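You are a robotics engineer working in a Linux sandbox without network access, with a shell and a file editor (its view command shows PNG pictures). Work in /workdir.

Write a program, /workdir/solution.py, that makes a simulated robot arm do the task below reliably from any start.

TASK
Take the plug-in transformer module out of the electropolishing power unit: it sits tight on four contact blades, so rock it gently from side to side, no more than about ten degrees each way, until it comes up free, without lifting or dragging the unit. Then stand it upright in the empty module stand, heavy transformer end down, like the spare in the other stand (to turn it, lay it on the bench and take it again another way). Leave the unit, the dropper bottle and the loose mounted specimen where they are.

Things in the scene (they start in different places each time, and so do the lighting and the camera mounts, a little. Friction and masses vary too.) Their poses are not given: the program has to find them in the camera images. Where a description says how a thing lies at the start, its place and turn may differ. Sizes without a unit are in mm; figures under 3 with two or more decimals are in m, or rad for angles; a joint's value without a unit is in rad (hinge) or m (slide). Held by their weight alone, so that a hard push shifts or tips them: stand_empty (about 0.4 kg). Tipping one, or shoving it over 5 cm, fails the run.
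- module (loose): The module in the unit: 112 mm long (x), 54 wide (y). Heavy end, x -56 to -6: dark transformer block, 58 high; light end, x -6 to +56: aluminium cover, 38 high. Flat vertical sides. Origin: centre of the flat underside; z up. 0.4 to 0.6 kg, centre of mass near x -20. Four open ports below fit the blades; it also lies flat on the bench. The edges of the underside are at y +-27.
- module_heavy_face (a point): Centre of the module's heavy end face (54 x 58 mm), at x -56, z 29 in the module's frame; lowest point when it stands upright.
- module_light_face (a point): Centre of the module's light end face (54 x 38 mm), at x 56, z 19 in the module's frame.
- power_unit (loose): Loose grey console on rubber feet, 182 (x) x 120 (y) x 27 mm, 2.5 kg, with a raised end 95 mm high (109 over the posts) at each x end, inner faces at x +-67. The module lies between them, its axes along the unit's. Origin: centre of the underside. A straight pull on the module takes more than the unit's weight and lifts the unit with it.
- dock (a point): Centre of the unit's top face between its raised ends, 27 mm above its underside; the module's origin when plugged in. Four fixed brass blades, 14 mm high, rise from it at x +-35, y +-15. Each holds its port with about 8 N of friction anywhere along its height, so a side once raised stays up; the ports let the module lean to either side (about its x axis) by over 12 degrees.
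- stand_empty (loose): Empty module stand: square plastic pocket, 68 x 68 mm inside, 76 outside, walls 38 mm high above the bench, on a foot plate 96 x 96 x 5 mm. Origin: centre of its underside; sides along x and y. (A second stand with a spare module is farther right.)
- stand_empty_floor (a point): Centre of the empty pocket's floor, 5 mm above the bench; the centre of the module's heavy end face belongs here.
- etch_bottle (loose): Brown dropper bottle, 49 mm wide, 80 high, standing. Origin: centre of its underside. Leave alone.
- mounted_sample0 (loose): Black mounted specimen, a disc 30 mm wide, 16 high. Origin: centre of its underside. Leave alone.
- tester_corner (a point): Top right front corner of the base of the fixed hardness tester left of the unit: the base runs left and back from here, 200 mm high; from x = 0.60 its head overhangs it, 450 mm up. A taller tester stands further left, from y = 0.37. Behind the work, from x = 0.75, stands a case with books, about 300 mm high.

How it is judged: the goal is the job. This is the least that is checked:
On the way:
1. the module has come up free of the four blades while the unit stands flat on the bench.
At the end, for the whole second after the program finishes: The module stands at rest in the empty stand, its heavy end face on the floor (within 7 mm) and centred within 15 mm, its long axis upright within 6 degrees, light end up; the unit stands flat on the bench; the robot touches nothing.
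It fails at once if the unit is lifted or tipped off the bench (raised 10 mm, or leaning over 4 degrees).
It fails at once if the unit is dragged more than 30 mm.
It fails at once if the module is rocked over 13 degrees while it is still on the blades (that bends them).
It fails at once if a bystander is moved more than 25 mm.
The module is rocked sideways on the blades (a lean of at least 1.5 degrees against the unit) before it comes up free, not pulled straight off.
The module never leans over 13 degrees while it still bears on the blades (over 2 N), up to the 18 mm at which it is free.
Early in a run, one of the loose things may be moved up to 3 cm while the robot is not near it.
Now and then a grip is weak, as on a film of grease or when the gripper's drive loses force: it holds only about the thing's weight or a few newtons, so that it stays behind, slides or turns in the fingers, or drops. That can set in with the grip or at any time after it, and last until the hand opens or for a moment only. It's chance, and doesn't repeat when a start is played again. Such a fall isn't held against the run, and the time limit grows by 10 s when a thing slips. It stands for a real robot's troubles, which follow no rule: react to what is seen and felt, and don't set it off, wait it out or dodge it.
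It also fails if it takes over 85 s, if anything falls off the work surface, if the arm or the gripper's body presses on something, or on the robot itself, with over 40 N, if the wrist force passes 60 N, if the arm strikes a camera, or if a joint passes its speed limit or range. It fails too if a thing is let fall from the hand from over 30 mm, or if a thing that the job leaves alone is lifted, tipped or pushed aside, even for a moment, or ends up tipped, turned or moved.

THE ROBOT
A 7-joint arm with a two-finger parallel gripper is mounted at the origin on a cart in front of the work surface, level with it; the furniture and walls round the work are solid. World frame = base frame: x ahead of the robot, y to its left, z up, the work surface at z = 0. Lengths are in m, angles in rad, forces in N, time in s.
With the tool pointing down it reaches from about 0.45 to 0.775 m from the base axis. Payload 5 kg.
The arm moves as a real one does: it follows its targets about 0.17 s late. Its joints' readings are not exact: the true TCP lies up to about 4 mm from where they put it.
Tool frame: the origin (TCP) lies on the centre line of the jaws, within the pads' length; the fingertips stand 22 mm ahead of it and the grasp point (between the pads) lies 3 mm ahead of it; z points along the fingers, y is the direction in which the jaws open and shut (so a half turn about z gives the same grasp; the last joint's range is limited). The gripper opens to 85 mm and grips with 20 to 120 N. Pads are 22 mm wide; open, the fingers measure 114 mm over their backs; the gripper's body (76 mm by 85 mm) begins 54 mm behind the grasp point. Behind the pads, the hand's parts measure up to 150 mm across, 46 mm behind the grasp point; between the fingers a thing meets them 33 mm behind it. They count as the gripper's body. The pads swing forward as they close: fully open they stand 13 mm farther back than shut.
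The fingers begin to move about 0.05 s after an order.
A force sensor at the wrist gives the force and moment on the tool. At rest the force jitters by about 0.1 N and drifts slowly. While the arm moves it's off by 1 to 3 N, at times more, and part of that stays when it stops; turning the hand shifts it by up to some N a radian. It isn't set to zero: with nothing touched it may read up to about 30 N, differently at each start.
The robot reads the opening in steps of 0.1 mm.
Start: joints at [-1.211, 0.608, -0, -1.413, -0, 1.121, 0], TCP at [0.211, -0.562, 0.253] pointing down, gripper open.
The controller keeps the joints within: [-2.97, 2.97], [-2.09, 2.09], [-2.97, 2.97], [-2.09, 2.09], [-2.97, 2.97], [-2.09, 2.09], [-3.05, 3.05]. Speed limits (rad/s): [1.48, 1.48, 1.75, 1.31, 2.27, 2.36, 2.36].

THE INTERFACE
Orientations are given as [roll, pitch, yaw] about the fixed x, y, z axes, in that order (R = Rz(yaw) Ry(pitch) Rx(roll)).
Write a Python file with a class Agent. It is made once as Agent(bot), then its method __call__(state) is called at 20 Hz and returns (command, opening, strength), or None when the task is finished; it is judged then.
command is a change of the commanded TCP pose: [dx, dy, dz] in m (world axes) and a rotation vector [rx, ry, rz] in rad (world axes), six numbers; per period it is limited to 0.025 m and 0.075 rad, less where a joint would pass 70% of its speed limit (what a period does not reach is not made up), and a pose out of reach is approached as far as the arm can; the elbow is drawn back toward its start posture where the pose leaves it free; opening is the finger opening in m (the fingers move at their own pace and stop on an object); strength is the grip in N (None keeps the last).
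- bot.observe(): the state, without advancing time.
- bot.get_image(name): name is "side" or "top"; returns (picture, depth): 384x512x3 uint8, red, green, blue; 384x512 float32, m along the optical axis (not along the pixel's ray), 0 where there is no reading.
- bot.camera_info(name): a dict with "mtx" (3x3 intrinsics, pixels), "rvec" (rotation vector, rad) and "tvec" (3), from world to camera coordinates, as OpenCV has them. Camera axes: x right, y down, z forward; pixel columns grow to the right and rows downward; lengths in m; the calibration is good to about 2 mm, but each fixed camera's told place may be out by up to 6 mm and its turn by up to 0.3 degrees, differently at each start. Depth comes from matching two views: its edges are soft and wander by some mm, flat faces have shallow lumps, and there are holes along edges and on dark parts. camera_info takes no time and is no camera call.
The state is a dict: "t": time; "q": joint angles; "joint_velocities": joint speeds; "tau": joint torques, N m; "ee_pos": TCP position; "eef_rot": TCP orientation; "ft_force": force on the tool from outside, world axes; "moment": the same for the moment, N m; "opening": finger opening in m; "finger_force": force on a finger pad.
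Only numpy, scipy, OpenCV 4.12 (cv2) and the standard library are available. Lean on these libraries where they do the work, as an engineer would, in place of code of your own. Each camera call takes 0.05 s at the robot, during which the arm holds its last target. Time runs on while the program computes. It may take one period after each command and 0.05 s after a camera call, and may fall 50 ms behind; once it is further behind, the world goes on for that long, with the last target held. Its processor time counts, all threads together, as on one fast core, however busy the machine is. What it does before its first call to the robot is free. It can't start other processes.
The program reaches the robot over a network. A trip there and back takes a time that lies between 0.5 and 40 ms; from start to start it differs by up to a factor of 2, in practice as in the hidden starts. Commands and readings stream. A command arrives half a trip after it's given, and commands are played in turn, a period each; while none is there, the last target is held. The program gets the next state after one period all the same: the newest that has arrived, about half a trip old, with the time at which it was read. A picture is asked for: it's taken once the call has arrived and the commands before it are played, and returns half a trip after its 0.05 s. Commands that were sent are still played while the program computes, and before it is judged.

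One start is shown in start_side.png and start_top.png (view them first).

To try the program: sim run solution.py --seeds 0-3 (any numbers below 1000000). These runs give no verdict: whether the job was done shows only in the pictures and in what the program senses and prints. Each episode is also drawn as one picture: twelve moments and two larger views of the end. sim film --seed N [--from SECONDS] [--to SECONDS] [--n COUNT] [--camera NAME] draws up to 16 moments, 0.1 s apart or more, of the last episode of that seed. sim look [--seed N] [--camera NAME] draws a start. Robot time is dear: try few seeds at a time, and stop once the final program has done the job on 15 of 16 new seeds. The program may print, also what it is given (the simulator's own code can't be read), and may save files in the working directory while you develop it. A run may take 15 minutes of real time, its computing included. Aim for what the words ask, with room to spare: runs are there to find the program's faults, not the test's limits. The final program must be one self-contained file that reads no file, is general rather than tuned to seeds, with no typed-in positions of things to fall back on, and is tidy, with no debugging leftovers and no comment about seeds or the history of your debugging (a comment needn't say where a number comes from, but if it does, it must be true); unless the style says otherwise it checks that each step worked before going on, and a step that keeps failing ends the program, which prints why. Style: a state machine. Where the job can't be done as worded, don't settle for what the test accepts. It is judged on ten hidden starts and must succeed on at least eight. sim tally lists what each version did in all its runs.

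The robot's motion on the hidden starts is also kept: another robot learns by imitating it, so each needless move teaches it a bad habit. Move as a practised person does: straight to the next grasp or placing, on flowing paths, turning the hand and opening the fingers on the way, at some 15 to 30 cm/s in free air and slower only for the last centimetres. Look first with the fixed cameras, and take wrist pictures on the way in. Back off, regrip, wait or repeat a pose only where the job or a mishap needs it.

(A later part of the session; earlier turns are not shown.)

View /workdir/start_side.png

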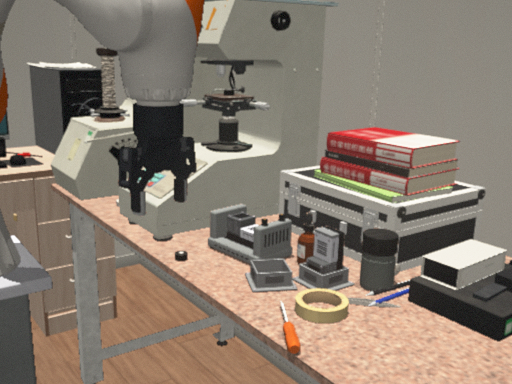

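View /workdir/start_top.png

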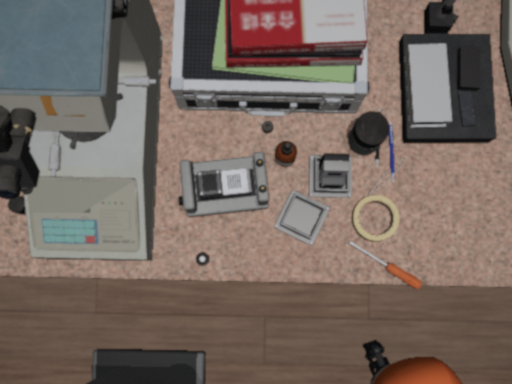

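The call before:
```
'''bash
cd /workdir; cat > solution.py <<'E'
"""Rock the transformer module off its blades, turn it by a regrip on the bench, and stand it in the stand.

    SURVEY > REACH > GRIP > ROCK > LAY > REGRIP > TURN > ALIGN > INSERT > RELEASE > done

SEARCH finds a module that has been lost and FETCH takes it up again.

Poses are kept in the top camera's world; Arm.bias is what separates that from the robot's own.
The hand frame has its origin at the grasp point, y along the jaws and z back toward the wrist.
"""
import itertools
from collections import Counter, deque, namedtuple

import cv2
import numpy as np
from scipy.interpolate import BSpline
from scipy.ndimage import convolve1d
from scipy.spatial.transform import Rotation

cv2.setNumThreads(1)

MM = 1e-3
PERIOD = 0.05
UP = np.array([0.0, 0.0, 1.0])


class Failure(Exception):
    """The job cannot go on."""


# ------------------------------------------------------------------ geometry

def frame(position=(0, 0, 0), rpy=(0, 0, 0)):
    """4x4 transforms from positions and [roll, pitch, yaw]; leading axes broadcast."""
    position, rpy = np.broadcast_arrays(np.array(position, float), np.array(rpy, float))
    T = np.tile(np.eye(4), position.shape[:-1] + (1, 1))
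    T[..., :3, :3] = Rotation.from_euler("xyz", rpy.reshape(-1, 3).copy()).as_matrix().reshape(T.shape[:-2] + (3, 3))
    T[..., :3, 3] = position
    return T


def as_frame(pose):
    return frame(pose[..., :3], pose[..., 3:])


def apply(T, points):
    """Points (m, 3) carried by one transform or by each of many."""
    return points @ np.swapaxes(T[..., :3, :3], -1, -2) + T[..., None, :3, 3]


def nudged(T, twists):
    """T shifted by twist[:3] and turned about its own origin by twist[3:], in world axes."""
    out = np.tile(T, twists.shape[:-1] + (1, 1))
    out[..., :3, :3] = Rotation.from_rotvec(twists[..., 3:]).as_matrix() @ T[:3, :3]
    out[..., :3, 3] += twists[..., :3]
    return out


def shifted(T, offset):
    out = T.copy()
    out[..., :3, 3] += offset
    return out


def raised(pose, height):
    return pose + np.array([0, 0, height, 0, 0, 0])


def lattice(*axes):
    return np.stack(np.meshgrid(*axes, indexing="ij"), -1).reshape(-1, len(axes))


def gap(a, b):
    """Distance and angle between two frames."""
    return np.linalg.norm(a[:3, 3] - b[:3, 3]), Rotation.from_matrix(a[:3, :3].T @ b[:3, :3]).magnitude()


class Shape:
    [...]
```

        return self.camera.centre.astype(np.float32) + self.camera.rays * self.depth[..., None]

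    def depth_at(self, pixels):
        u, v = np.moveaxis(np.rint(pixels).astype(int), -1, 0)
        return self.depth[v.clip(0, 383), u.clip(0, 511)]

    def robot_mask(self, module=None):
        """Pixels that may show the robot, or the module at the given pose."""
        hand = self.hand[None]
        centres = spheres(hand, joints(hand))[0]
        upper_arm = np.linspace(centres[-1], UP * SHOULDER, 5)
        centres, radii = np.r_[centres, upper_arm], np.r_[RADII, np.full(5, 0.1)]
        radii = radii * 1.3 + 0.012
        if module is not None:
            centres, radii = np.r_[centres, apply(module, MODULE_OUTLINE)], np.r_[radii, [0.02] * len(MODULE_OUTLINE)]
        mask = np.zeros(self.depth.shape, np.uint8)
        for pixel, depth, radius in zip(*self.camera.project(centres), radii):
            cv2.circle(mask, np.rint(pixel).astype(int), round(radius * self.camera.K[0, 0] / depth), 1, -1)
        return mask

    def height_map(self):
        """Mean height seen in each map cell."""
        p = self.points()[self.depth > 0]
        p = p[p[:, 2] > -0.03]
        index, size = np.ravel_multi_index(cells(p), MAP_SHAPE), np.prod(MAP_SHAPE)
        mean = np.bincount(index, p[:, 2], size) / np.maximum(np.bincount(index, minlength=size), 1)
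        return mean.reshape(MAP_SHAPE).astype(np.float32)


class Finder:
    """Finds a shape that stands on the bench by matching its heights against a height map."""

    def __init__(self, shape, reach, yaws, blur):
        self.reach, self.templates = reach, []
        x, y = np.meshgrid(*[np.arange(-reach, reach + MM / 2, MM)] * 2, indexing="ij")
        for yaw in np.radians(yaws):
            c, s = np.cos(yaw), np.sin(yaw)
            heights = shape.heights(c * x + s * y, c * y - s * x).astype(np.float32)
            self.templates.append((yaw, cv2.GaussianBlur(heights, (0, 0), blur)[::4, ::4].copy()))

    def find(self, heights):
        """The best pose, and its squared error as a share of the shape's own."""
        best = (np.inf,)
        for yaw, template in self.templates:
            error, _, (j, i), _ = cv2.minMaxLoc(cv2.matchTemplate(heights, template, cv2.TM_SQDIFF))
            best = min(best, (error / np.sum(template ** 2), MAP_X[i], MAP_Y[j], yaw))
        error, x, y, yaw = best
        return frame((x + self.reach, y + self.reach, 0), (0, 0, yaw)), error


UNIT_FINDER = Finder(LOADED_UNIT, 0.096, np.arange(0, 360, 6), 3.5)
STAND_FINDER = Finder(STAND, 0.044, np.arange(0, 90, 7.5), 4.5)

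Fit = namedtuple("Fit", "pose contrast shown")


def edge_profiles(view, shape, T, twists):
    """For each visible piece of edge, the picture's contrast across it and how far each twist moves it."""
    camera, middle = view.camera, shape.edges.mean(1)
    pixels, depth = camera.project(apply(T, shape.edges))
    along = pixels[:, -1] - pixels[:, 0]
    length = np.linalg.norm(along, axis=1)
    seen = view.depth_at(pixels)
    facing = ~shape.hides(middle, apply(np.linalg.inv(T), camera.centre)[0]) & (length > 1.5)
    shown = facing & ~((seen > 0) & (seen < depth - 0.035)).any(1)
    if not shown.any():
        return np.zeros((0, len(PROFILE))), np.zeros((0, len(twists))), 0.0
    normal = along[shown, ::-1] * (1, -1) / length[shown, None]
    across = pixels[shown, :, None] + PROFILE[:, None] * normal[:, None, None]
    colour = cv2.remap(view.colour, across.reshape(-1, len(PROFILE), 2).astype(np.float32), None, cv2.INTER_CUBIC)
    slope = np.gradient(colour.reshape(-1, 4, len(PROFILE), 3).mean(1), axis=1)
    contrast = np.sqrt(np.linalg.norm(slope, axis=2)) * length[shown, None]
    here = camera.project(apply(T, middle[shown]))[0]
    moved = camera.project(apply(nudged(T, twists), middle[shown]))[0]
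    return contrast, ((moved - here) * normal).sum(2).T, shown.sum() / facing.sum()


def fit_edges(views, shape, T, twists, steps=(2.0, 0.6), span=4, stiffness=0.0):
    """Move T along the twists until the shape's edges lie on the pictures' edges.

    Each step is a search over a grid of 'span' steps each way; 'stiffness' holds the pose near its start.
    The contrast is that on the edges over that beside them; 'shown' is their share in sight in the best view."""
    grid, total = lattice(*[np.arange(-span, span + 1)] * len(twists)).astype(np.float32), 0
    for step in steps:
        contrast, motion, shown = zip(*[edge_profiles(view, shape, T, twists * step) for view in views])
        contrast = np.concatenate(contrast)
        if len(contrast) < 8:
            return Fit(T, 0.0, 0.0)
        index = grid @ (np.concatenate(motion).T * 4).astype(np.float32) + len(PROFILE) / 2
        score = contrast[np.arange(len(contrast)), index.astype(int).clip(0, len(PROFILE) - 1)].sum(1)
        score /= contrast.mean(1).sum()
        best = np.argmax(score - stiffness * ((total + grid * step) ** 2).sum(1))
        T, total = nudged(T, grid[best] @ twists * step), total + grid[best] * step
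    return Fit(T, score[best], max(shown))


def track(views, shape, T):
    """Pose of a thing on the bench that was at T and may have been moved a few centimetres."""
    stayed = fit_edges(views, shape, T, PLANAR, (0.6,))
    if stayed.shown < 0.35:
        return T
    guess = fit_edges(views, shape, T, PLANAR, (3.5,), span=9).pose
    if gap(guess, T)[0] < 3 * MM and gap(guess, T)[1] < 0.04:
        return T
    moved = fit_edges(views, shape, guess, PLANAR)
    return moved.pose if moved.contrast > 1.12 * stayed.contrast and moved.shown > 0.35 else T


def depth_fit(views, poses):
    """For module poses (n, 4, 4): the shares of the surface that the depth pictures bear out, and see through."""
    points = apply(poses, MODULE.skin)
    normals = MODULE.normals @ np.swapaxes(poses[:, :3, :3], 1, 2)
    agree = through = total = 0
    for view in views:
        sight = view.camera.centre - poses[:, :3, 3]
        weight = np.maximum(normals @ (sight / np.linalg.norm(sight, axis=1)[:, None])[..., None], 0)[..., 0] ** 2
        pixels, depth = view.camera.project(points)
        seen = view.depth_at(pixels)
        error = np.where(seen > 0, seen - depth, -1)
        agree += (weight * np.exp(-0.5 * (error / 0.007) ** 2) * (points[..., 2] > 0.008)).sum(1)
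        through += (weight * np.clip((error - 0.010) / 0.015, 0, 1)).sum(1)
        total += weight.sum(1)
    return agree / total, through / total


def depth_score(views, poses):
    agree, through = depth_fit(views, poses)
    return agree - 1.5 * through


def polish(views, T, twists, rounds=4):
    """Climb the depth score from T along the twists."""
    grid = lattice(*[(0, -1, 1)] * len(twists))
    grid = grid[np.abs(grid).sum(1) <= 2]
    for step in np.repeat((1, 0.5), rounds):
        poses = nudged(T, grid @ twists * step)
        T = poses[depth_score(views, poses).argmax()]
    return T


class Site:
    """What stands on the bench, as layers of occupied cells, and how far points are from it."""

    FLOORS = np.array([8, 20, 30, 40, 52, 66, 80, 94, 108, 125, 160, 200, 240, 280, 330, 400, 480]) * MM
    CEILINGS = np.r_[FLOORS[1:] + 2 * MM, 0.9].astype(np.float32)

    def __init__(self, top, side):
        self.layers = np.zeros((len(self.FLOORS),) + MAP_SHAPE, np.uint8)
        self.first_side_depth = side.depth
        bench = (top.depth > 0) & (top.points()[..., 2] > -0.03)
        bench = self.rectify(cv2.medianBlur(bench.astype(np.uint8), 7), top.camera, 0)
        self.brink = cv2.distanceTransform(bench, cv2.DIST_L2, 5) * CELL
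        self.distances = None

    @staticmethod
    def rectify(image, camera, height):
        """The image as it falls on the map's cells at the given height."""
        to_world = np.c_[(0, CELL, 0), (CELL, 0, 0), np.r_[MAP_ORIGIN, height] - camera.centre]
        return cv2.warpPerspective(image, camera.K @ camera.R @ to_world, MAP_SHAPE[::-1],
                                   flags=cv2.INTER_NEAREST | cv2.WARP_INVERSE_MAP, borderMode=cv2.BORDER_REPLICATE)

    def take_top(self, view, module):
        """All that lies under a seen surface is occupied; what the robot or the module hides stays as it was."""
        height = np.where(view.depth > 0, view.points()[..., 2], -1).astype(np.float32)
        height = np.where(view.depth > 0, cv2.medianBlur(height, 5), cv2.dilate(height, np.ones((7, 7))))
        # Things too flat for the depth picture show by their colour, which is not the bench's.
        colour = cv2.GaussianBlur(view.colour, (0, 0), 1)
        redness, low = colour[..., 1] / (colour[..., 0] + 5), np.abs(height) < self.FLOORS[0]
        height[low & (redness < 0.4 * np.median(redness[low]))] = self.FLOORS[0] + MM
        height[view.robot_mask(module) > 0] = np.nan
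        for layer, floor in zip(self.layers, self.FLOORS):
            seen = self.rectify(height, view.camera, floor)
            layer[:] = np.where(np.isnan(seen), layer, seen > floor)

    def take_side(self, view, module):
        """Add what has newly come into the side view, which may be hidden from above."""
        points = view.points()
        new = (view.depth > 0) & (self.first_side_depth - view.depth > 0.025) & (view.robot_mask(module) == 0)
        new &= (points[..., 2] > 0.008) & (points[..., 2] < 0.12)
        points = points[cv2.morphologyEx(new.astype(np.uint8), cv2.MORPH_OPEN, np.ones((4, 6))) > 0]
        behind = view.camera.R[2] * (1, 1, 0) * 0.02
        for layer, floor in zip(self.layers, self.FLOORS):
            for offset in (0, behind):
                layer[cells(points[points[:, 2] > floor] + offset)] = 1

    def rebuild(self, *things):
        """Work out the distances, with the given (shape, pose) pairs added as they are known to be."""
        layers = self.layers.copy()
        for shape, T in things:
            for corners in apply(T, shape.corners):
                outline = cv2.convexHull(np.stack(cells(corners)[::-1], 1).astype(np.int32))
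                for layer in layers[:np.searchsorted(self.FLOORS, corners[:, 2].max())]:
                    cv2.fillConvexPoly(layer, outline, 1)
        free = 1 - np.maximum.accumulate(layers[::-1])[::-1]
        distances = [cv2.distanceTransform(layer, cv2.DIST_L2, 5) for layer in free]
        self.distances = np.minimum(np.stack(distances, -1) * np.float32(CELL), 1) ** 2

    def distance(self, points):
        above = np.maximum(points[..., 2:].astype(np.float32) - self.CEILINGS, 0)
        return np.sqrt((self.distances[cells(points)] + above ** 2).min(-1))

    def clearance(self, hands, q, grasp=None):
        """Room round the robot, and round the module if it is held, at each hand frame."""
        room = (self.distance(spheres(hands, q)) - RADII).min(1)
        if grasp is not None:
            outline = apply(hands @ np.linalg.inv(grasp.hand), MODULE_OUTLINE)
            room = np.minimum(room, np.minimum(self.distance(outline), outline[..., 2]).min(1))
        return room


# ------------------------------------------------------------------ planning

SPEED, TURN_RATE, ACCELERATION, CREEP = 0.28, 1.15, 0.7, 0.010
OPEN, WIDE = 0.074, 0.085
HOVER = RIM - FLOOR + 0.014  # above its seat, the module waits just clear of the rim

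Plan = namedtuple("Plan", "carry spot turn")  # the grasp to carry with, where to lay the module, the next grasp


def line(a, b, count=12):
    return np.linspace(a, b, count)


def arch(site, a, b, grasp=None):
    """The lowest clear curve from pose a up, over and down to pose b; None if there is none."""
    knots = np.r_[0, 0, np.linspace(0, 1, 5), 1, 1]
    best, best_room = None, 3 * MM
    for height in np.arange(min(a[2], b[2]) + 0.02, 0.34, 0.02):
        A, B = raised(a, max(height - a[2], 0)), raised(b, max(height - b[2], 0.02))
        path = BSpline(knots, [a, A, 0.7 * A + 0.3 * B, 0.3 * A + 0.7 * B, B, b], 2)(np.linspace(0, 1, 41))
        hands = as_frame(path)
        q = joints(hands)
        if joint_room(q).min() < min(joint_room(q[[0, -1]]).min(), 0) - 0.06:
            continue
        room = site.clearance(hands, q, grasp)
        from_ends = np.linalg.norm(path[:, None, :3] - path[[0, -1], :3], axis=2)
        wanted = np.minimum((room[[0, -1]] - 3 * MM + 0.2 * from_ends).min(1), 0.022)
        if (room >= wanted).all():
            return path
        if room[room < wanted].min() > best_room:
            best, best_room = path, room[room < wanted].min()
    return best


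class Planner:
    """Chooses grasps and places. Costs are roughly in seconds."""

    def __init__(self, site, cameras):
        self.site, self.cameras = site, cameras

    @staticmethod
    def crowding(room):
        return np.where(room < 4 * MM, np.inf, 4 * np.clip(1 - room / 0.035, 0, 1) ** 2)

    @staticmethod
    def travel(a, b):
        distance, angle = np.linalg.norm((a - b)[..., :3], axis=-1), np.linalg.norm((a - b)[..., 3:], axis=-1)
        return 0.7 * (distance / SPEED + angle / TURN_RATE)

    def stance(self, hands, watch=None):
        """Cost of holding the hand at each frame, higher if the arm hides the points to watch."""
        q = joints(hands)
        room = joint_room(q)
        cost = np.where(room > 0, np.clip(1 - room / 0.25, 0, 1), np.inf)
        ok = np.isfinite(cost)
        if not ok.any():
            return cost
        cost[ok] += self.crowding(self.site.clearance(hands[ok], q[ok]))
        if watch is not None:
            offsets = spheres(hands[ok], q[ok])[:, -9:] - watch[ok]
            for camera, weight in zip(self.cameras, (0.8, 0.6)):
                sight = camera.centre - watch[ok]
                sight /= np.linalg.norm(sight, axis=2, keepdims=True)
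                along = np.maximum((offsets * sight).sum(2, keepdims=True), 0)
                miss = (np.linalg.norm(offsets - along * sight, axis=2) - RADII[-9:]).min(1)
                cost[ok] += weight * np.clip((0.025 - miss) / 0.05, 0, 1)
        return cost

    def seats(self, stand, grasp):
        """Hand poses that seat the module in the stand, and their costs."""
        modules = stand @ SEATS
        hands, watch = modules @ grasp.hand, apply(modules, MODULE_CENTRE) + UP * HOVER
        cost = self.stance(hands) + self.stance(shifted(hands, UP * HOVER), watch)
        return as_poses(hands), np.where(hands[:, 2, 2] > 0.4, cost, np.inf)

    def turns(self, modules, stand, grasps=TURN_GRASPS):
        """Cost (grasp, module) of taking each lying module by each grasp and standing it in the stand."""
        costs = np.full((len(grasps), len(modules)), np.inf)
        for cost, grasp in zip(costs, grasps):
            hands = modules @ grasp.hand
            if hands[0, 2, 2] > 0.45 and abs(hands[0, 2, 1]) < 0.4:
                seats, seat_cost = self.seats(stand, grasp)
                cost[:] = (self.travel(as_poses(hands)[:, None], seats) + seat_cost).min(1)
                if np.isfinite(seat_cost).any():
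                    cost += 1.5 * self.stance(hands, apply(modules, MODULE_CENTRE) - 0.02 * modules[:, None, :3, 0])
        return costs

    def turn_path(self, pose, stand, grasp, lift):
        """Path from the pose, first straight up by 'lift', to just above the best seat that can be reached."""
        seats, cost = self.seats(stand, grasp)
        cost = cost + self.travel(pose, seats)
        for k in np.argsort(cost)[:np.isfinite(cost).sum()]:
            path = arch(self.site, raised(pose, lift), raised(seats[k], HOVER), grasp)
            if path is not None:
                return np.r_[line(pose, path[0]), path]
        return None

    def lay_path(self, pose, spot, grasp):
        """Path from the pose to just above where the hand lays the module on the spot."""
        start = raised(pose * (1, 1, 1, 0, 0, 1), 0.015)
        path = arch(self.site, start, raised(as_pose(spot @ grasp.hand), 0.016), grasp)
        return None if path is None else np.r_[line(pose, start), path]

    def spot_cost(self, spots):
        outline = apply(spots, MODULE_OUTLINE[[0, 2, 6, 8, 9, 11, 15, 17, 21, 23]])
        brink = self.site.brink[cells(outline)].min(1)
        room = np.sqrt(self.site.distances[cells(outline) + (0,)].min(1))
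        return self.crowding(room - 6 * MM) + self.crowding(brink - 0.012)

    def plan(self, module, stand, carries, pose, lift):
        """Where to lay the module and how to take it again; 'lift' is how far it rises before it can move."""
        rest = RESTS[np.argmax(RESTS[:4, 2, :3] @ module[2, :3])]
        places = lattice(MAP_X[::3], MAP_Y[::3], [0])
        roomy = (self.site.distances[cells(places) + (0,)] > 0.04 ** 2) & (self.site.brink[cells(places)] > 0.04)
        places = places[roomy & (np.linalg.norm(places, axis=1) < 0.8)]
        spots = (frame(places)[:, None] @ frame(rpy=lattice([0], [0], np.radians(np.arange(0, 360, 15)))) @ rest)
        spots = spots.reshape(-1, 4, 4)
        base = self.spot_cost(spots)
        base += 0.7 * np.linalg.norm(spots[:, :3, 3] - module[:3, 3], axis=1) / SPEED
        keep = np.argsort(base)[:min(1500, np.isfinite(base).sum())]
        spots, base, options = spots[keep], base[keep], []
        for carry in carries if len(keep) else []:
            start, hands = as_pose(module @ carry.hand), spots @ carry.hand
            turns = [grasp for grasp in TURN_GRASPS if grasp.hand[:3, 1] @ carry.hand[:3, 1] > 0.9]
            cost = (self.turns(spots, stand, turns) + base + self.stance(hands) + self.travel(pose, start)
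                    + 0.7 * np.abs(as_poses(hands)[:, 5] - start[5]) / TURN_RATE)
            for g, k in zip(*np.unravel_index(np.argsort(cost, axis=None)[:12], cost.shape)):
                options.append((cost[g, k], start, Plan(carry, spots[k], turns[g])))
        for cost, start, plan in sorted(options, key=lambda option: option[0]):
            if (np.isfinite(cost) and self.lay_path(raised(start, lift), plan.spot, plan.carry) is not None
                    and self.turn_path(as_pose(plan.spot @ plan.turn.hand), stand, plan.turn, 0.025) is not None):
                return plan
        raise Failure("no free place on the bench from which to stand the module up")

    def cost_of(self, plan, stand):
        spot = plan.spot[None]
        return (self.spot_cost(spot) + self.stance(spot @ plan.carry.hand) + self.turns(spot, stand, [plan.turn])).item()


# ------------------------------------------------------------------ motion

class Arm:
    """The commanded hand pose and jaws. Methods that move are generators, which yield once a period."""

    def __init__(self):
        self.state = self.pose = self.sent = None
        self.opening, self.strength = WIDE, 20.0
        self.bias = np.zeros(3)
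        self.readings = deque(maxlen=3)

    def read(self, state):
        self.state = state
        self.readings.append(np.r_[state["ft_force"], state["moment"]])
        if self.pose is None:
            self.resync()

    def hand(self, state=None):
        """The measured hand frame."""
        state = state or self.state
        return frame(state["ee_pos"] + self.bias, state["eef_rot"]) @ frame((0, 0, TCP_BACK), (np.pi, 0, 0))

    def resync(self):
        self.pose = as_pose(self.hand())
        self.sent = self.pose.copy()

    def set_bias(self, bias):
        change = np.r_[bias - self.bias, 0, 0, 0]
        self.bias, self.pose, self.sent = bias, self.pose + change, self.sent + change

    def command(self):
        old, new = (as_frame(pose) @ frame((0, 0, TCP_BACK)) for pose in (self.sent, self.pose))
        self.sent = self.pose.copy()
        turn = Rotation.from_matrix(new[:3, :3] @ old[:3, :3].T).as_rotvec()
        return np.r_[new[:3, 3] - old[:3, 3], turn], self.opening, self.strength

    @property
    def force(self):
        return self.readings[-1][:3]

    @property
    def wrench(self):
        return np.mean(self.readings, axis=0)

    @staticmethod
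    def schedule(path, speeds):
        """The path as one pose a period, within the speed limits and eased at both ends."""
        steps = np.diff(path, axis=0)
        length = np.linalg.norm(steps[:, :3], axis=1)
        along = np.r_[0, np.cumsum(length)]
        limit = np.broadcast_to(speeds, len(path)).astype(float)
        limit[[0, -1]] = np.minimum(limit[[0, -1]], 0.08)
        limit = np.sqrt((limit ** 2 + 2 * ACCELERATION * np.abs(along[:, None] - along)).min(1))
        joint_steps = np.abs(np.diff(np.unwrap(joints(as_frame(path)), axis=0), axis=0))
        times = np.max([2 * length / (limit[1:] + limit[:-1]), np.linalg.norm(steps[:, 3:], axis=1) / TURN_RATE,
                        (joint_steps / (0.55 * JOINT_SPEEDS)).max(1)], axis=0)
        times = np.r_[0, np.cumsum(times + 1e-6)]
        ticks = np.arange(-PERIOD, times[-1] + 3 * PERIOD, PERIOD)
        poses = np.stack([np.interp(ticks, times, column) for column in path.T], 1)
        return convolve1d(poses, np.array([1, 2, 3, 2, 1]) / 9, axis=0, mode="nearest")

    def follow(self, path, speeds=SPEED, until=lambda: None):
        """Run along the path. Returns what 'until' gave to stop it, or None at the path's end."""
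        for self.pose in self.schedule(path, speeds):
            yield
            if reason := until():
                return reason
        return None

    def move(self, goal, speed=SPEED, until=lambda: None):
        return (yield from self.follow(line(self.pose, goal), speed, until))

    def wait(self, seconds):
        for _ in range(round(seconds / PERIOD)):
            yield

    def settle(self):
        """In free air: let the arm catch up, and make up any motion that the controller cut short."""
        goal = self.pose
        for tick in range(12):
            distance, angle = gap(self.hand(), as_frame(goal))
            if distance < 0.7 * MM and angle < 0.006:
                return
            if tick > 6 and np.abs(self.state["joint_velocities"]).max() < 0.015:
                break
            yield
        self.resync()
        yield from self.move(goal, 0.1)
        yield from self.wait(0.25)

    def ease_off(self, tare, press):
        """After a touch: hold where the hand is, then let the upward force come to about 'press'."""
        self.pose = np.r_[self.pose[:2], self.hand()[2, 3], self.pose[3:]]
        yield from self.wait(0.2)
        for _ in range(12):
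            excess = self.force[2] - tare[2] - press
            if excess < 4:
                return
            self.pose = raised(self.pose, min(excess * 0.01, 0.5) * MM)
            yield

    def close(self, strength):
        """Close the jaws until they stand still, and return the opening."""
        self.opening, self.strength = 0.0, strength
        openings = deque(maxlen=3)
        for tick in range(30):
            yield
            openings.append(self.state["opening"])
            if tick > 3 and np.ptp(openings) < 0.35 * MM:
                break
        return self.state["opening"]

    def open(self, width, clear_of):
        """Open the jaws, and wait until they are clear of a thing of the given width."""
        self.opening = width
        for _ in range(25):
            yield
            if self.state["opening"] > min(clear_of + 0.008, width - 0.002):
                return
        raise Failure("the jaws do not open")


# ------------------------------------------------------------------ the job

ROCK_ANGLE, ROCK_TICKS = np.radians(7), 40
ROCK_PULL, SLACK_PULL = 14.0, 8.5  # N, with the module's weight; the unit weighs about 25 N
FIRM, LIGHT = 80.0, 25.0  # a light grip slips before a bump can overload the wrist
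TOUCH = 3.5  # N
MAX_TRIES = 5


class Agent:
    """The state machine. Each state is a generator that yields once a period and returns the next state."""

    def __init__(self, bot):
        self.bot, self.arm = bot, Arm()
        self.top, self.side = (Camera(bot.camera_info(name)) for name in ("top", "side"))
        self.states = {"SURVEY": self.survey, "REACH": self.reach, "GRIP": self.grip, "ROCK": self.rock,
                       "LAY": self.lay, "REGRIP": self.regrip, "TURN": self.turn, "ALIGN": self.align,
                       "INSERT": self.insert, "RELEASE": self.release, "SEARCH": self.search, "FETCH": self.fetch}
        self.tries = Counter()
        self.name, self.activity = "SURVEY", self.survey()
        self.site = self.planner = self.plan = self.plan_cost = self.lookout = None
        self.unit = self.stand = self.module = self.grasp = self.tare = self.seat = None
        self.bias_rows = [(np.r_[row, 0], 0.0, 5 * MM) for row in np.eye(2)]
        self.unseen_slide = None  # the first grasp's direction and bias, until its error along the module is known
        self.passing_view = None
        self.weight = 4.0

    def __call__(self, state):
        self.arm.read(state)
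        try:
            while self.name != "DONE":
                try:
                    next(self.activity)
                    return self.arm.command()
                except StopIteration as end:
                    self.enter(end.value)
            print("Done: the module stands in the stand.")
        except Failure as failure:
            print(f"Stopped in {self.name}: {failure}.")
        return None

    def enter(self, name):
        self.tries[name] += 1
        if self.tries[name] > MAX_TRIES:
            raise Failure(f"{name} has been tried {MAX_TRIES} times without success")
        self.name = name
        if name != "DONE":
            self.activity = self.states[name]()

    def mishap(self, what, next_state):
        print(f"{self.arm.state['t']:.1f} s, {self.name}: {what}; going to {next_state}.")
        return next_state

    # -- sensing

    def picture(self, name):
        picture, depth = self.bot.get_image(name)
        return View(getattr(self, name), picture, depth, self.arm.hand(self.bot.observe()))

    def look(self):
        return [self.picture("top"), self.picture("side")]

    def held_module(self):
        return as_frame(self.arm.pose) @ np.linalg.inv(self.grasp.hand)

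    def dropped(self):
        return "dropped" if self.arm.state["opening"] < self.grasp.width - 0.008 else None

    def learn_bias(self, *rows):
        """Add measurements (direction, bias along it, its uncertainty) and refit the bias."""
        self.bias_rows += rows
        A = np.array([direction[:2] / sigma for direction, _, sigma in self.bias_rows])
        b = np.array([value / sigma for _, value, sigma in self.bias_rows])
        self.arm.set_bias(np.r_[np.linalg.lstsq(A, b, rcond=None)[0], 0])

    def update_site(self, views, module):
        self.stand = track(views, STAND, self.stand)
        self.site.take_top(views[0], module)
        self.site.take_side(views[1], module)
        self.rebuild_site()

    def rebuild_site(self, *things):
        self.site.rebuild((EMPTY_UNIT, self.unit), (STAND, self.stand), *things)

    def make_plan(self, carries, lift):
        self.plan = self.planner.plan(self.module, self.stand, carries, self.arm.pose, lift)
        self.plan_cost, self.grasp = self.planner.cost_of(self.plan, self.stand), self.plan.carry

    def approach_path(self, lead):
        """Path to the grasp on the module, the last part straight along the fingers."""
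        hand = self.module @ self.grasp.hand
        goal, before = as_pose(hand), as_pose(hand @ frame((0, 0, lead)))
        self.rebuild_site((MODULE, self.module))
        path = arch(self.site, self.arm.pose, before)
        self.rebuild_site()
        if path is None:
            raise Failure("no clear way to the module")
        return np.r_[path, line(before, goal)], np.r_[np.full(len(path), SPEED), np.linspace(0.13, 0.06, 12)]

    def register_side_camera(self, view):
        """Shift the side camera until it sees the stand and the unit where the top camera does."""
        twists = np.c_[self.side.R[:2], np.zeros((2, 3))] * MM
        fits = [(fit_edges([view], shape, T, twists, (1.6, 0.5), span=12), T)
                for shape, T in ((STAND, self.stand), (LOADED_UNIT, self.unit))]
        fit, T = fits[0] if fits[0][0].shown > 0.5 and fits[0][0].contrast > 1.5 else fits[1]
        shift = fit.pose[:3, 3] - T[:3, 3]
        self.side.centre = self.side.centre - shift
        self.side.depth_scale *= self.side.centre[2] / (self.side.centre[2] + shift[2])
        self.learn_bias((self.side.R[0], -shift @ self.side.R[0], 5 * MM))

    def module_near(self, views, expected, twists, spans):
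        """The module's pose if it lies within spans of twists from where it is expected, else None."""
        poses = nudged(expected, lattice(*[np.arange(-n, n + 1) for n in spans]) @ twists)
        best = polish(views, poses[depth_score(views, poses).argmax()], twists / 2, 2)
        scores = depth_score(views, np.array([expected, best]))
        pose = best if scores[1] > scores[0] + 0.12 else expected
        return pose if depth_fit(views, pose[None])[1][0] < 0.15 else None

    def module_anywhere(self, views):
        """Look for the module among whatever stands where nothing stood before."""
        top = views[0]
        points = top.points()
        near = (top.depth > 0) & (top.robot_mask() == 0) & (points[..., 2] > 0.02) & (points[..., 2] < 0.18)
        near[near] = self.site.distance(points[near]) > 3 * MM
        count, labels, stats, _ = cv2.connectedComponentsWithStats(
            cv2.morphologyEx(near.astype(np.uint8), cv2.MORPH_OPEN, np.ones((5, 5))))
        guesses = [self.unit @ DOCK, self.module, *(self.stand @ SEATS)]
        yaws = frame(rpy=lattice([0], [0], np.radians(np.arange(0, 360, 15))))
        for label in 1 + np.argsort(-stats[1:, cv2.CC_STAT_AREA])[:min(count - 1, 2)]:
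            blob = points[labels == label]
            for rest in RESTS:
                poses = yaws @ rest
                offset = blob.mean(0) - apply(poses, MODULE_CENTRE)[:, 0]
                offset[:, 2] = max(np.percentile(blob[:, 2], 90) - apply(rest, MODULE_OUTLINE)[:, 2].max(), 0)
                poses = shifted(poses, offset)
                guesses += list(poses[np.argsort(-depth_score(views, poses))[:3]])
        twists = np.diag([0.006] * 3 + [0.14] * 3)
        poses = np.array([polish(views, guess, twists, 2) for guess in guesses])
        poses = np.array([polish(views, pose, twists, 3) for pose in poses[np.argsort(-depth_score(views, poses))[:4]]])
        scores = depth_score(views, poses)
        if scores.max() < 0.3:
            return None
        pose = poses[scores.argmax()]
        rest = RESTS[np.argmax(RESTS[:, 2, :3] @ pose[2, :3])]
        if rest[2, :3] @ pose[2, :3] > np.cos(0.16):
            turn = pose[:3, :3] @ rest[:3, :3].T
            height = pose[2, 3] - rest[2, 3]
            position = (*pose[:2, 3], height if height > 0.012 else 0)
            pose = fit_edges(views, MODULE, frame(position, (0, 0, np.arctan2(turn[1, 0], turn[0, 0]))) @ rest, PLANAR).pose
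        return pose

    def stands_in_stand(self, module):
        x, y, z = apply(np.linalg.inv(self.stand) @ module, HEAVY_FACE)[0]
        return module[2, 0] > np.cos(0.15) and np.hypot(x, y) < 0.015 and z < FLOOR + 0.012

    # -- states

    def survey(self):
        """Find the unit and the empty stand, map the bench, and plan the whole job."""
        top, side = self.look()
        heights = top.height_map()
        (unit, unit_error), (stand, stand_error) = UNIT_FINDER.find(heights), STAND_FINDER.find(heights)
        if unit_error > 0.25 or stand_error > 0.45:
            yield
            return self.mishap("the unit or the empty stand is not to be seen", "SURVEY")
        self.unit = fit_edges([top], LOADED_UNIT, unit, PLANAR).pose
        self.stand = fit_edges([top], STAND, stand, PLANAR, (3.0, 1.2, 0.5)).pose
        self.module, self.lookout = self.unit @ DOCK, self.arm.pose
        self.register_side_camera(side)
        self.site = Site(top, side)
        self.site.take_top(top, self.module)
        self.rebuild_site()
        self.planner = Planner(self.site, (self.top, self.side))
        self.make_plan(CARRY_GRASPS[:2], 0.018)
        return "REACH"

    def reach(self):
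        """Bring the open jaws round the module, checking on the way that the unit has stayed put."""
        checks = [(0.13, "side"), (0.27, "top")]

        def unit_moved():
            if not checks or np.linalg.norm(self.arm.pose[:3] - path[-1, :3]) > checks[-1][0]:
                return False
            view = self.picture(checks.pop()[1])
            if view.camera is self.top:
                self.passing_view = view
            before, self.unit = self.unit, track([view], LOADED_UNIT, self.unit)
            self.module = self.unit @ np.linalg.inv(before) @ self.module
            if self.unit is not before and self.passing_view is view:
                self.site.take_top(view, self.module)
            return self.unit is not before

        self.arm.opening = WIDE
        path, speeds = self.approach_path(0.045)
        while (yield from self.arm.follow(path, speeds, unit_moved)):
            path, speeds = self.approach_path(0.045)
        self.arm.opening = 0.078
        yield from self.arm.settle()
        return "GRIP"

    def grip(self):
        """Close gently; when one pad touches, move the hand over so that the unit is not pushed."""
        arm, width = self.arm, self.grasp.width
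        self.tare, arm.strength = arm.wrench, 20.0
        hand = as_frame(arm.pose)
        across, offset = hand[:3, 1], 0.0
        while arm.state["opening"] > width + 1.0 * MM and arm.opening > width - 0.01:
            push = (arm.force - self.tare[:3]) @ across
            if abs(push) > 2.0:
                arm.opening = arm.state["opening"] + 0.5 * MM
                offset = np.sign(push) * ((arm.state["opening"] - width) / 2 + 0.3 * MM)
                yield from arm.move(arm.pose + np.r_[across * offset, 0, 0, 0], 0.06)
                yield from arm.wait(0.1)
                break
            arm.opening -= 1.3 * MM
            yield
        opening = yield from arm.close(FIRM)
        if abs(opening - width) > 0.005:
            return self.mishap("the jaws did not close on the module", "SEARCH")
        if self.tries["GRIP"] == 1:
            self.unseen_slide = self.module[:3, 0], arm.bias
            self.learn_bias((across, arm.bias @ across - offset, 1.2 * MM))
        return "ROCK"

    def rock(self):
        """Rock under a steady pull, well below the unit's weight: each swing draws up the blades of one side."""
        arm = self.arm
        start = arm.pose * (1, 1, 1, 0, 0, 1)
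        across, pivot = as_frame(start)[:3, 1], self.grasp.hand[2, 3] - 0.006
        already = max(self.module[2, 3] - (self.unit @ DOCK)[2, 3], 0)
        drift, lean, taut_at = np.zeros(3), 0.0, 0.0
        for tick in range(1, 8 * ROCK_TICKS):
            force = arm.force - self.tare[:3]
            risen = arm.hand()[2, 3] - start[2]
            if -force[2] > SLACK_PULL:
                taut_at = risen
            if risen - taut_at > 0.005 or risen > 0.03 or self.dropped():
                break
            last, lean = lean, ROCK_ANGLE * np.sin(2 * np.pi * tick / ROCK_TICKS)
            lever = 0.024 if tick <= ROCK_TICKS / 4 and already < 0.003 else 0.013
            drift += np.clip((force + UP * ROCK_PULL) * 0.025 * MM, -0.6 * MM, 0.6 * MM)
            drift[2] += lever * abs(lean - last) * (-force[2] < ROCK_PULL + 4)
            arm.pose = start + np.r_[drift - across * pivot * np.sin(lean), lean, 0, 0]
            yield
        else:
            raise Failure("the module does not come off its blades")
        if risen - taut_at > 0.005 and already + risen > 0.015 and not self.dropped():
            return "LAY"
        self.module = shifted(self.module, UP * min(taut_at, max(0.012 - already, 0)))
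        yield from arm.open(0.072, self.grasp.width)
        yield from arm.move(np.r_[start[:2], (self.module @ self.grasp.hand)[2, 3], start[3:]], 0.08)
        yield from arm.settle()
        return self.mishap("the grip slipped on the module", "GRIP")

    def lay(self):
        """Carry the module to the planned spot and put it down."""
        arm = self.arm
        views = self.look()
        if self.passing_view is not None:
            self.stand = track([self.passing_view], STAND, self.stand)
            self.site.take_top(self.passing_view, self.module)
            self.passing_view = None
        self.module = self.held_module()
        self.update_site(views, self.module)
        if self.planner.cost_of(self.plan, self.stand) > self.plan_cost + 0.8:
            self.make_plan([self.grasp], 0)
        path = self.planner.lay_path(arm.pose, self.plan.spot, self.grasp)
        if path is None:
            self.make_plan([self.grasp], 0)
            path = self.planner.lay_path(arm.pose, self.plan.spot, self.grasp)
        goal, origin = as_pose(self.plan.spot @ self.grasp.hand), arm.pose
        speeds = np.r_[np.linspace(0.03, 0.12, 12), np.full(len(path) - 12, SPEED), np.linspace(0.06, CREEP, 12),
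                       np.full(12, CREEP)]
        path = np.r_[path, line(path[-1], raised(goal, 0.002)), line(raised(goal, 0.002), raised(goal, -0.007))]
        airborne = deque([self.tare[2] - self.weight], maxlen=12)

        def event():
            hand = arm.hand()[:3, 3]
            if np.linalg.norm(hand - origin[:3]) < 0.02 and self.tare[2] - arm.force[2] > ROCK_PULL:
                return "caught"
            if np.linalg.norm(hand[:2] - goal[:2]) < 0.02 and hand[2] < goal[2] + 0.04:
                arm.strength = LIGHT
                if arm.force[2] - np.median(airborne) > TOUCH:
                    return "touched"
            airborne.append(arm.force[2])
            return self.dropped()

        outcome = yield from arm.follow(path, speeds, event)
        if outcome == "dropped":
            return self.mishap("the module is no longer in the hand", "SEARCH")
        if outcome == "caught":
            arm.pose = as_pose(arm.hand())
            return self.mishap("the module still holds on its blades", "ROCK")
        self.weight = np.clip(self.tare[2] - np.median(airborne), 3.9, 5.9)
        yield from arm.ease_off(UP * np.median(airborne), self.weight + 3)
        self.module = shifted(self.plan.spot, (self.held_module() - self.plan.spot)[:3, 3] * (1, 1, 0))
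        yield from arm.open(OPEN, self.grasp.width)
        self.grasp = self.plan.turn
        goal = as_pose(self.module @ self.grasp.hand)
        middle = raised((arm.pose + goal) / 2, 0.03)
        yield from arm.follow(BSpline([0, 0, 0, 1, 1, 1], [arm.pose, middle, goal], 2)(np.linspace(0, 1, 20)), 0.15)
        return "REGRIP"

    def regrip(self):
        """With the open jaws round the cover: see that the module lies as expected, and take it."""
        arm = self.arm
        yield from arm.settle()
        views = self.look()
        found = self.module_near(views, self.module, PLANAR * [[10], [10], [6]], (2, 1, 1))
        if found is None:
            return self.mishap("the module does not lie where it should", "SEARCH")
        fit = fit_edges(views, MODULE, found, PLANAR, (2.5, 0.7))
        if fit.shown > 0.4 and fit.contrast > 1.3:
            along, across = self.module[:3, 0], self.module[:3, 1]
            offset = fit.pose[:3, 3] - self.module[:3, 3]
            if self.unseen_slide is not None and abs(offset @ across) < 0.012 and gap(fit.pose, self.module)[1] < 0.06:
                # The jaws centred the module, so an offset across it is the camera's; one along it also
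                # holds the slide that the camera's error gave the first grasp.
                first, first_bias = self.unseen_slide
                self.learn_bias((across, (offset + arm.bias) @ across, 1.2 * MM),
                                (along - first, (offset + arm.bias) @ along - first_bias @ first, 2.5 * MM))
            self.module = fit.pose
        self.unseen_slide = None
        hand = self.module @ self.grasp.hand
        distance, angle = gap(hand, as_frame(arm.pose))
        if distance > 0.006 or angle > 0.08:
            yield from arm.move(as_pose(hand), 0.08)
            yield from arm.settle()
        self.tare, arm.opening, arm.strength = arm.wrench, 0.0, LIGHT
        yield
        self.update_site(views, self.module)
        yield
        opening = yield from arm.close(FIRM + 20)
        if abs(opening - self.grasp.width) > 0.005:
            return self.mishap("the jaws did not close on the module", "SEARCH")
        held = np.linalg.inv(as_frame(arm.pose)) @ self.module
        planned = np.linalg.inv(self.grasp.hand)
        planned[[0, 2], 3] = held[[0, 2], 3]
        self.grasp = self.grasp._replace(hand=np.linalg.inv(planned))
        return "TURN"

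    def turn(self):
        """Lift the module, feel that all of it comes along, and swing it upright over the stand."""
        arm = self.arm
        origin, hand = arm.pose, as_frame(arm.pose)
        path = self.planner.turn_path(origin, self.stand, self.grasp, 0.025)
        if path is None:
            return self.mishap("there is no clear way to the stand", "SEARCH")
        lever = apply(self.module, np.array([[-0.02, 0, 0.025]]))[0] - hand[:3, 3] - SENSOR_BACK * hand[:3, 2]
        moment = np.cross(lever, -UP * self.weight)

        def event():
            if 0.010 < arm.hand()[2, 3] - origin[2] < 0.025 and np.linalg.norm(moment) > 0.3:
                if (arm.wrench - self.tare)[3:] @ moment < 0.6 * moment @ moment:
                    return "slipping"
            return self.dropped()

        speeds = np.r_[np.linspace(0.05, 0.12, 12), np.full(len(path) - 12, SPEED)]
        outcome = yield from arm.follow(path, speeds, event)
        if outcome == "dropped":
            return self.mishap("the module is no longer in the hand", "SEARCH")
        if outcome == "slipping":
            arm.strength = LIGHT
            yield from arm.follow(line(arm.pose, raised(origin, 0.002)), np.linspace(0.08, 0.02, 12))
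            yield from arm.open(OPEN, self.grasp.width)
            yield from arm.move(origin)
            return self.mishap("the module slips in the fingers", "REGRIP")
        return "ALIGN"

    def align(self):
        """See how the module hangs in the hand, and bring it square over the pocket."""
        arm = self.arm
        yield from arm.settle()
        if self.dropped():
            return self.mishap("the module is no longer in the hand", "SEARCH")
        views = self.look()
        self.stand = track(views, STAND, self.stand)
        hand, expected = as_frame(arm.pose), self.held_module()
        jaws, lever = hand[:3, 1], expected[:3, 3] - hand[:3, 3]
        pitch = np.r_[np.cross(jaws, lever), jaws]
        slides = np.c_[np.array([np.cross(jaws, UP), UP, jaws]), np.zeros((3, 3))]
        swings = hand @ frame(rpy=lattice([0], np.arange(-1.5, 1.51, 0.15), [0])) @ np.linalg.inv(self.grasp.hand)
        scores = depth_score(views, swings)
        swing = swings[scores.argmax()] if scores.max() > depth_score(views, expected[None])[0] + 0.12 else expected
        found = self.module_near(views, swing, np.r_[slides[:2] * 0.008, [pitch * 0.1]], (1, 3, 1))
        found = swing if found is None else found
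        slipped = found is not expected
        fit = fit_edges(views, MODULE, found, np.r_[slides * MM, [pitch * 0.012]], (2.4, 0.8), span=3,
                        stiffness=0.0004 if slipped else 0.002)
        module = fit.pose if fit.shown > 0.35 and fit.contrast > 1.25 else found
        if not slipped and gap(module, expected)[1] < 0.05:
            module = shifted(expected, (apply(module, HEAVY_FACE) - apply(expected, HEAVY_FACE))[0])
        self.grasp = self.grasp._replace(hand=np.linalg.inv(module) @ hand)
        distance, angle = min((gap(module, seat) for seat in shifted(self.stand @ SEATS, UP * HOVER)),
                              key=lambda pair: pair[1])
        if distance > 0.02 or angle > 0.15:
            lift = max(RIM + 0.012 - apply(module, MODULE_OUTLINE)[:, 2].min(), 0)
            path = self.planner.turn_path(arm.pose, self.stand, self.grasp, lift)
            if path is None:
                raise Failure("the module has turned in the fingers and cannot be brought upright")
            yield from arm.follow(path, 0.15, self.dropped)
            return self.mishap("the module was not square over the pocket", "ALIGN")
        self.seat = as_pose(min(self.stand @ SEATS, key=lambda seat: gap(module, seat)[1]) @ self.grasp.hand)
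        return "INSERT"

    def insert(self):
        """Lower the module to the pocket's floor; if it meets the rim, feel where, and move off it."""
        arm, seat = self.arm, self.seat
        self.tare, arm.strength = arm.wrench, LIGHT + 10
        rim = RIM - FLOOR
        heights = (rim + 0.010, rim + 0.004, rim - 0.004, rim - 0.010, 0.010, 0.003, -0.012)
        path = np.array([arm.pose] + [raised(seat, height) for height in heights])
        speeds = (0.05, 0.04, 1.4 * CREEP, 1.4 * CREEP, 0.06, 0.06, CREEP, CREEP)
        fine = np.linspace(0, len(path) - 1, 50)
        path, speeds = (BSpline(np.r_[0, np.arange(8), 7], values, 1)(fine) for values in (path, speeds))

        def event():
            force = arm.force - self.tare[:3]
            if arm.hand()[2, 3] < seat[2] + rim - 0.004 and np.hypot(*force[:2]) > 2.5:
                path_shift[:2] += np.clip(force[:2] * 0.05 * MM, -0.5 * MM, 0.5 * MM)
            return "touched" if force[2] > TOUCH else self.dropped()

        path_shift, outcome = np.zeros(6), None
        for pose in arm.schedule(path, speeds):
            arm.pose = pose + path_shift
            yield
            if outcome := event():
                break
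        if outcome == "dropped":
            return self.mishap("the module is no longer in the hand", "SEARCH")
        height = arm.hand()[2, 3] - seat[2]
        yield from arm.ease_off(self.tare, self.weight + 3)
        if height < 0.016:
            return "RELEASE"
        hand, wrench = arm.hand(), arm.wrench - self.tare
        face = apply(hand @ np.linalg.inv(self.grasp.hand), HEAVY_FACE)[0]
        moment = wrench[3:] - np.cross(face - hand[:3, 3] - SENSOR_BACK * hand[:3, 2], wrench[:3])
        contact = np.cross(UP, moment)  # from the face's centre toward where the rim bears on it
        yield from arm.move(raised(arm.pose, 0.008), 0.06)
        if self.tries["INSERT"] % 2 == 0:
            yield from arm.move(raised(seat, HOVER), 0.06)
            return self.mishap("the module met the rim again", "ALIGN")
        yield from arm.settle()
        self.seat = np.r_[seat[:2] - 0.005 * contact[:2] / np.linalg.norm(contact), seat[2] + height - rim, seat[3:]]
        return self.mishap("the module met the rim", "INSERT")

    def release(self):
        """Let go, lift the hand clear, and see that the module stands in the pocket."""
        arm = self.arm
        self.module = min(self.stand @ SEATS, key=lambda seat: gap(self.held_module(), seat)[1])
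        yield from arm.open(OPEN + 0.006, self.grasp.width)
        yield from arm.move(raised(arm.pose, 0.065), 0.2)
        yield from arm.wait(0.15)
        found = self.module_near(self.look(), self.module, np.diag([0.005, 0.005, 0.01, 0.1, 0.1, 0.1])[:5],
                                 (1, 1, 3, 0, 0))
        if found is None or not self.stands_in_stand(found):
            return self.mishap("the module does not stand in the pocket", "SEARCH")
        return "DONE"

    def search(self):
        """Draw back until the cameras show the module, and choose how to take it."""
        arm = self.arm
        self.unseen_slide = None
        yield from arm.open(WIDE, 0.058)
        clear = raised(arm.pose, np.clip(0.2 - arm.pose[2], 0, 0.07))
        away = arch(self.site, clear, self.lookout)
        if away is None:
            raise Failure("no clear way back from the bench")
        yield from arm.follow(np.r_[line(arm.pose, clear), away])
        yield from arm.settle()
        views = self.look()
        self.stand = track(views, STAND, self.stand)
        module = self.module_anywhere(views)
        if module is None:
            raise Failure("the module is nowhere to be seen")
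        self.module = module
        if self.stands_in_stand(module):
            return "DONE"
        self.update_site(views, module)
        distance, angle = gap(module, self.unit @ DOCK)
        if distance < 0.02 and angle < 0.25:
            self.module = shifted(self.unit @ DOCK, UP * np.clip(module[2, 3] - DOCK[2, 3], 0, 0.014))
            self.make_plan(CARRY_GRASPS[:2], 0.018)
            return "REACH"
        return "FETCH"

    def fetch(self):
        """Take a loose module: by the cover if it can be stood up from there, else to lay it elsewhere."""
        arm = self.arm
        hands = self.module @ np.array([grasp.hand for grasp in TURN_GRASPS])
        costs = self.planner.turns(self.module[None], self.stand)[:, 0] + self.planner.travel(arm.pose, as_poses(hands))
        grasp = TURN_GRASPS[costs.argmin()]
        direct = (np.isfinite(costs.min())
                  and self.planner.turn_path(as_pose(hands[costs.argmin()]), self.stand, grasp, 0.025) is not None)
        if direct:
            self.grasp = grasp
        else:
            carries = [grasp for grasp in CARRY_GRASPS if (self.module @ grasp.hand)[2, 2] > 0.7]
            hands = self.module @ np.array([grasp.hand for grasp in carries]).reshape(-1, 4, 4)
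            if not carries or (self.site.clearance(hands, joints(hands)) < -3 * MM).all():
                raise Failure("the module lies where the hand cannot take it")
            self.make_plan(carries, 0.02)
        arm.opening = OPEN + 0.004
        yield from arm.follow(*self.approach_path(0.05))
        if direct:
            return "REGRIP"
        yield from arm.settle()
        self.tare = arm.wrench
        opening = yield from arm.close(FIRM)
        if abs(opening - self.grasp.width) > 0.005:
            return self.mishap("the jaws did not close on the module", "SEARCH")
        return "LAY"
E
cat > dev/t2.py <<'E'
import sys,time,pickle,glob;sys.path.insert(0,'.')
from solution import *
np.set_printoptions(suppress=True,linewidth=200,precision=3)
class Bot:
    def __init__(s,d):s.d=d
    def camera_info(s,n):return s.d[n+'_i']
    def get_image(s,n):return s.d[n][0]
    def observe(s):return s.d['st']
def drawplan(A):
    S=A.site;h=(S.distances<=0).sum(2);im=cv2.applyColorMap((h*14).astype('u1'),cv2.COLORMAP_TURBO);im[S.brink==0]//=3
    k=3;im=cv2.resize(im,None,fx=k,fy=k,interpolation=0)
    px=lambda p:tuple(np.rint(((p[:2]-MAP_ORIGIN)/CELL+.5)*k).astype(int)[::-1])
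    P=A.plan
    for p in apply(P.spot,MODULE_OUTLINE):cv2.circle(im,px(p),2,(255,255,255),-1)
    tp=A.planner.turn_path(as_pose(P.spot@P.turn.hand),A.stand,P.turn,.025);lp=A.planner.lay_path(raised(as_pose(A.module@P.carry.hand),.018),P.spot,P.carry)
    for H,c in((P.spot@P.turn.hand,(0,255,255)),(as_frame(tp[-1]),(255,0,255))):
        for p,r in zip(spheres(H[None],joints(H[None]))[0],RADII):cv2.circle(im,px(p),int(r/CELL*k),c,1)
        print('   q',joints(H[None])[0],S.clearance(H[None],joints(H[None])))
    print('   spot',P.spot[:2,3],'alpha',np.degrees(np.arccos(P.turn.hand[2,2])).round(),'cost',round(A.plan_cost,2),'lay z',lp[:,2].max().round(3),'T',len(Arm.schedule(lp,SPEED))/20,'turn z',tp[:,2].max().round(3),'T',len(Arm.schedule(tp,SPEED))/20,'yaws',np.degrees([lp[0,5],lp[-1,5],tp[-1,5]]).round(),'bias',A.arm.bias)
    return im[::-1,::-1][40:460,120:]
if __name__=='__main__':
  o=[]
  for f in sorted(glob.glob(sys.argv[1] if len(sys.argv)>1 else 'data/c*.pkl')):
    d=pickle.load(open(f,'rb'));A=Agent(Bot(d));t=time.time();A(d['st']);print(f,time.time()-t,A.name)
    if A.plan:o.append(drawplan(A))
  o+=[o[0]*0]*(-len(o)%3)
  cv2.imwrite('pics/a.png',np.vstack([np.hstack(o[i:i+3]) for i in range(0,len(o),3)]))
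E
OMP_NUM_THREADS=1 python3 dev/t2.py
```

View /workdir/pics/a.png

```text
data/c0_29541.pkl 0.19172310829162598 REACH
   q [-1.012  0.941 -0.    -1.792  1.359  0.68  -2.492] [0.038]
   q [-0.822  0.815 -0.    -1.722  0.8    1.239  0.561] [0.034]
   spot [ 0.468 -0.368] alpha 40.0 cost 7.87 lay z 0.211 T 2.2 turn z 0.231 T 4.1 yaws [ -47.   15. -109.] bias [-0.001  0.001  0.   ]
data/c1_9466.pkl 0.1953902244567871 REACH
   q [-0.853  1.149 -0.    -1.239  0.449  1.342  0.48 ] [0.022]
   q [-0.564  0.85  -0.    -1.64  -1.39   0.778  2.249] [0.051]
   spot [ 0.432 -0.284] alpha 40.0 cost 6.05 lay z 0.211 T 2.0 turn z 0.154 T 2.3 yaws [-71. -90. -97.] bias [-0.005  0.004  0.   ]
Stopped in SURVEY: no free place on the bench from which to stand the module up.
data/c2_32444.pkl 0.14675021171569824 SURVEY
Stopped in SURVEY: no free place on the bench from which to stand the module up.
data/c3_2422.pkl 0.1528775691986084 SURVEY
Stopped in SURVEY: no free place on the bench from which to stand the module up.
data/c4_14542.pkl 0.16741704940795898 SURVEY
data/c5_73362.pkl 0.16471242904663086 REACH
   q [-0.94   1.304 -0.    -0.881  0.389  1.554  0.503] [0.007]
   q [-0.833  0.883 -0.    -1.566  0.745  1.325 -2.541] [0.04]
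   spot [ 0.432 -0.38 ] alpha 40.0 cost 14.39 lay z 0.271 T 2.45 turn z 0.171 T 3.9 yaws [-125.  -90.   73.] bias [-0.002  0.001  0.   ]
```

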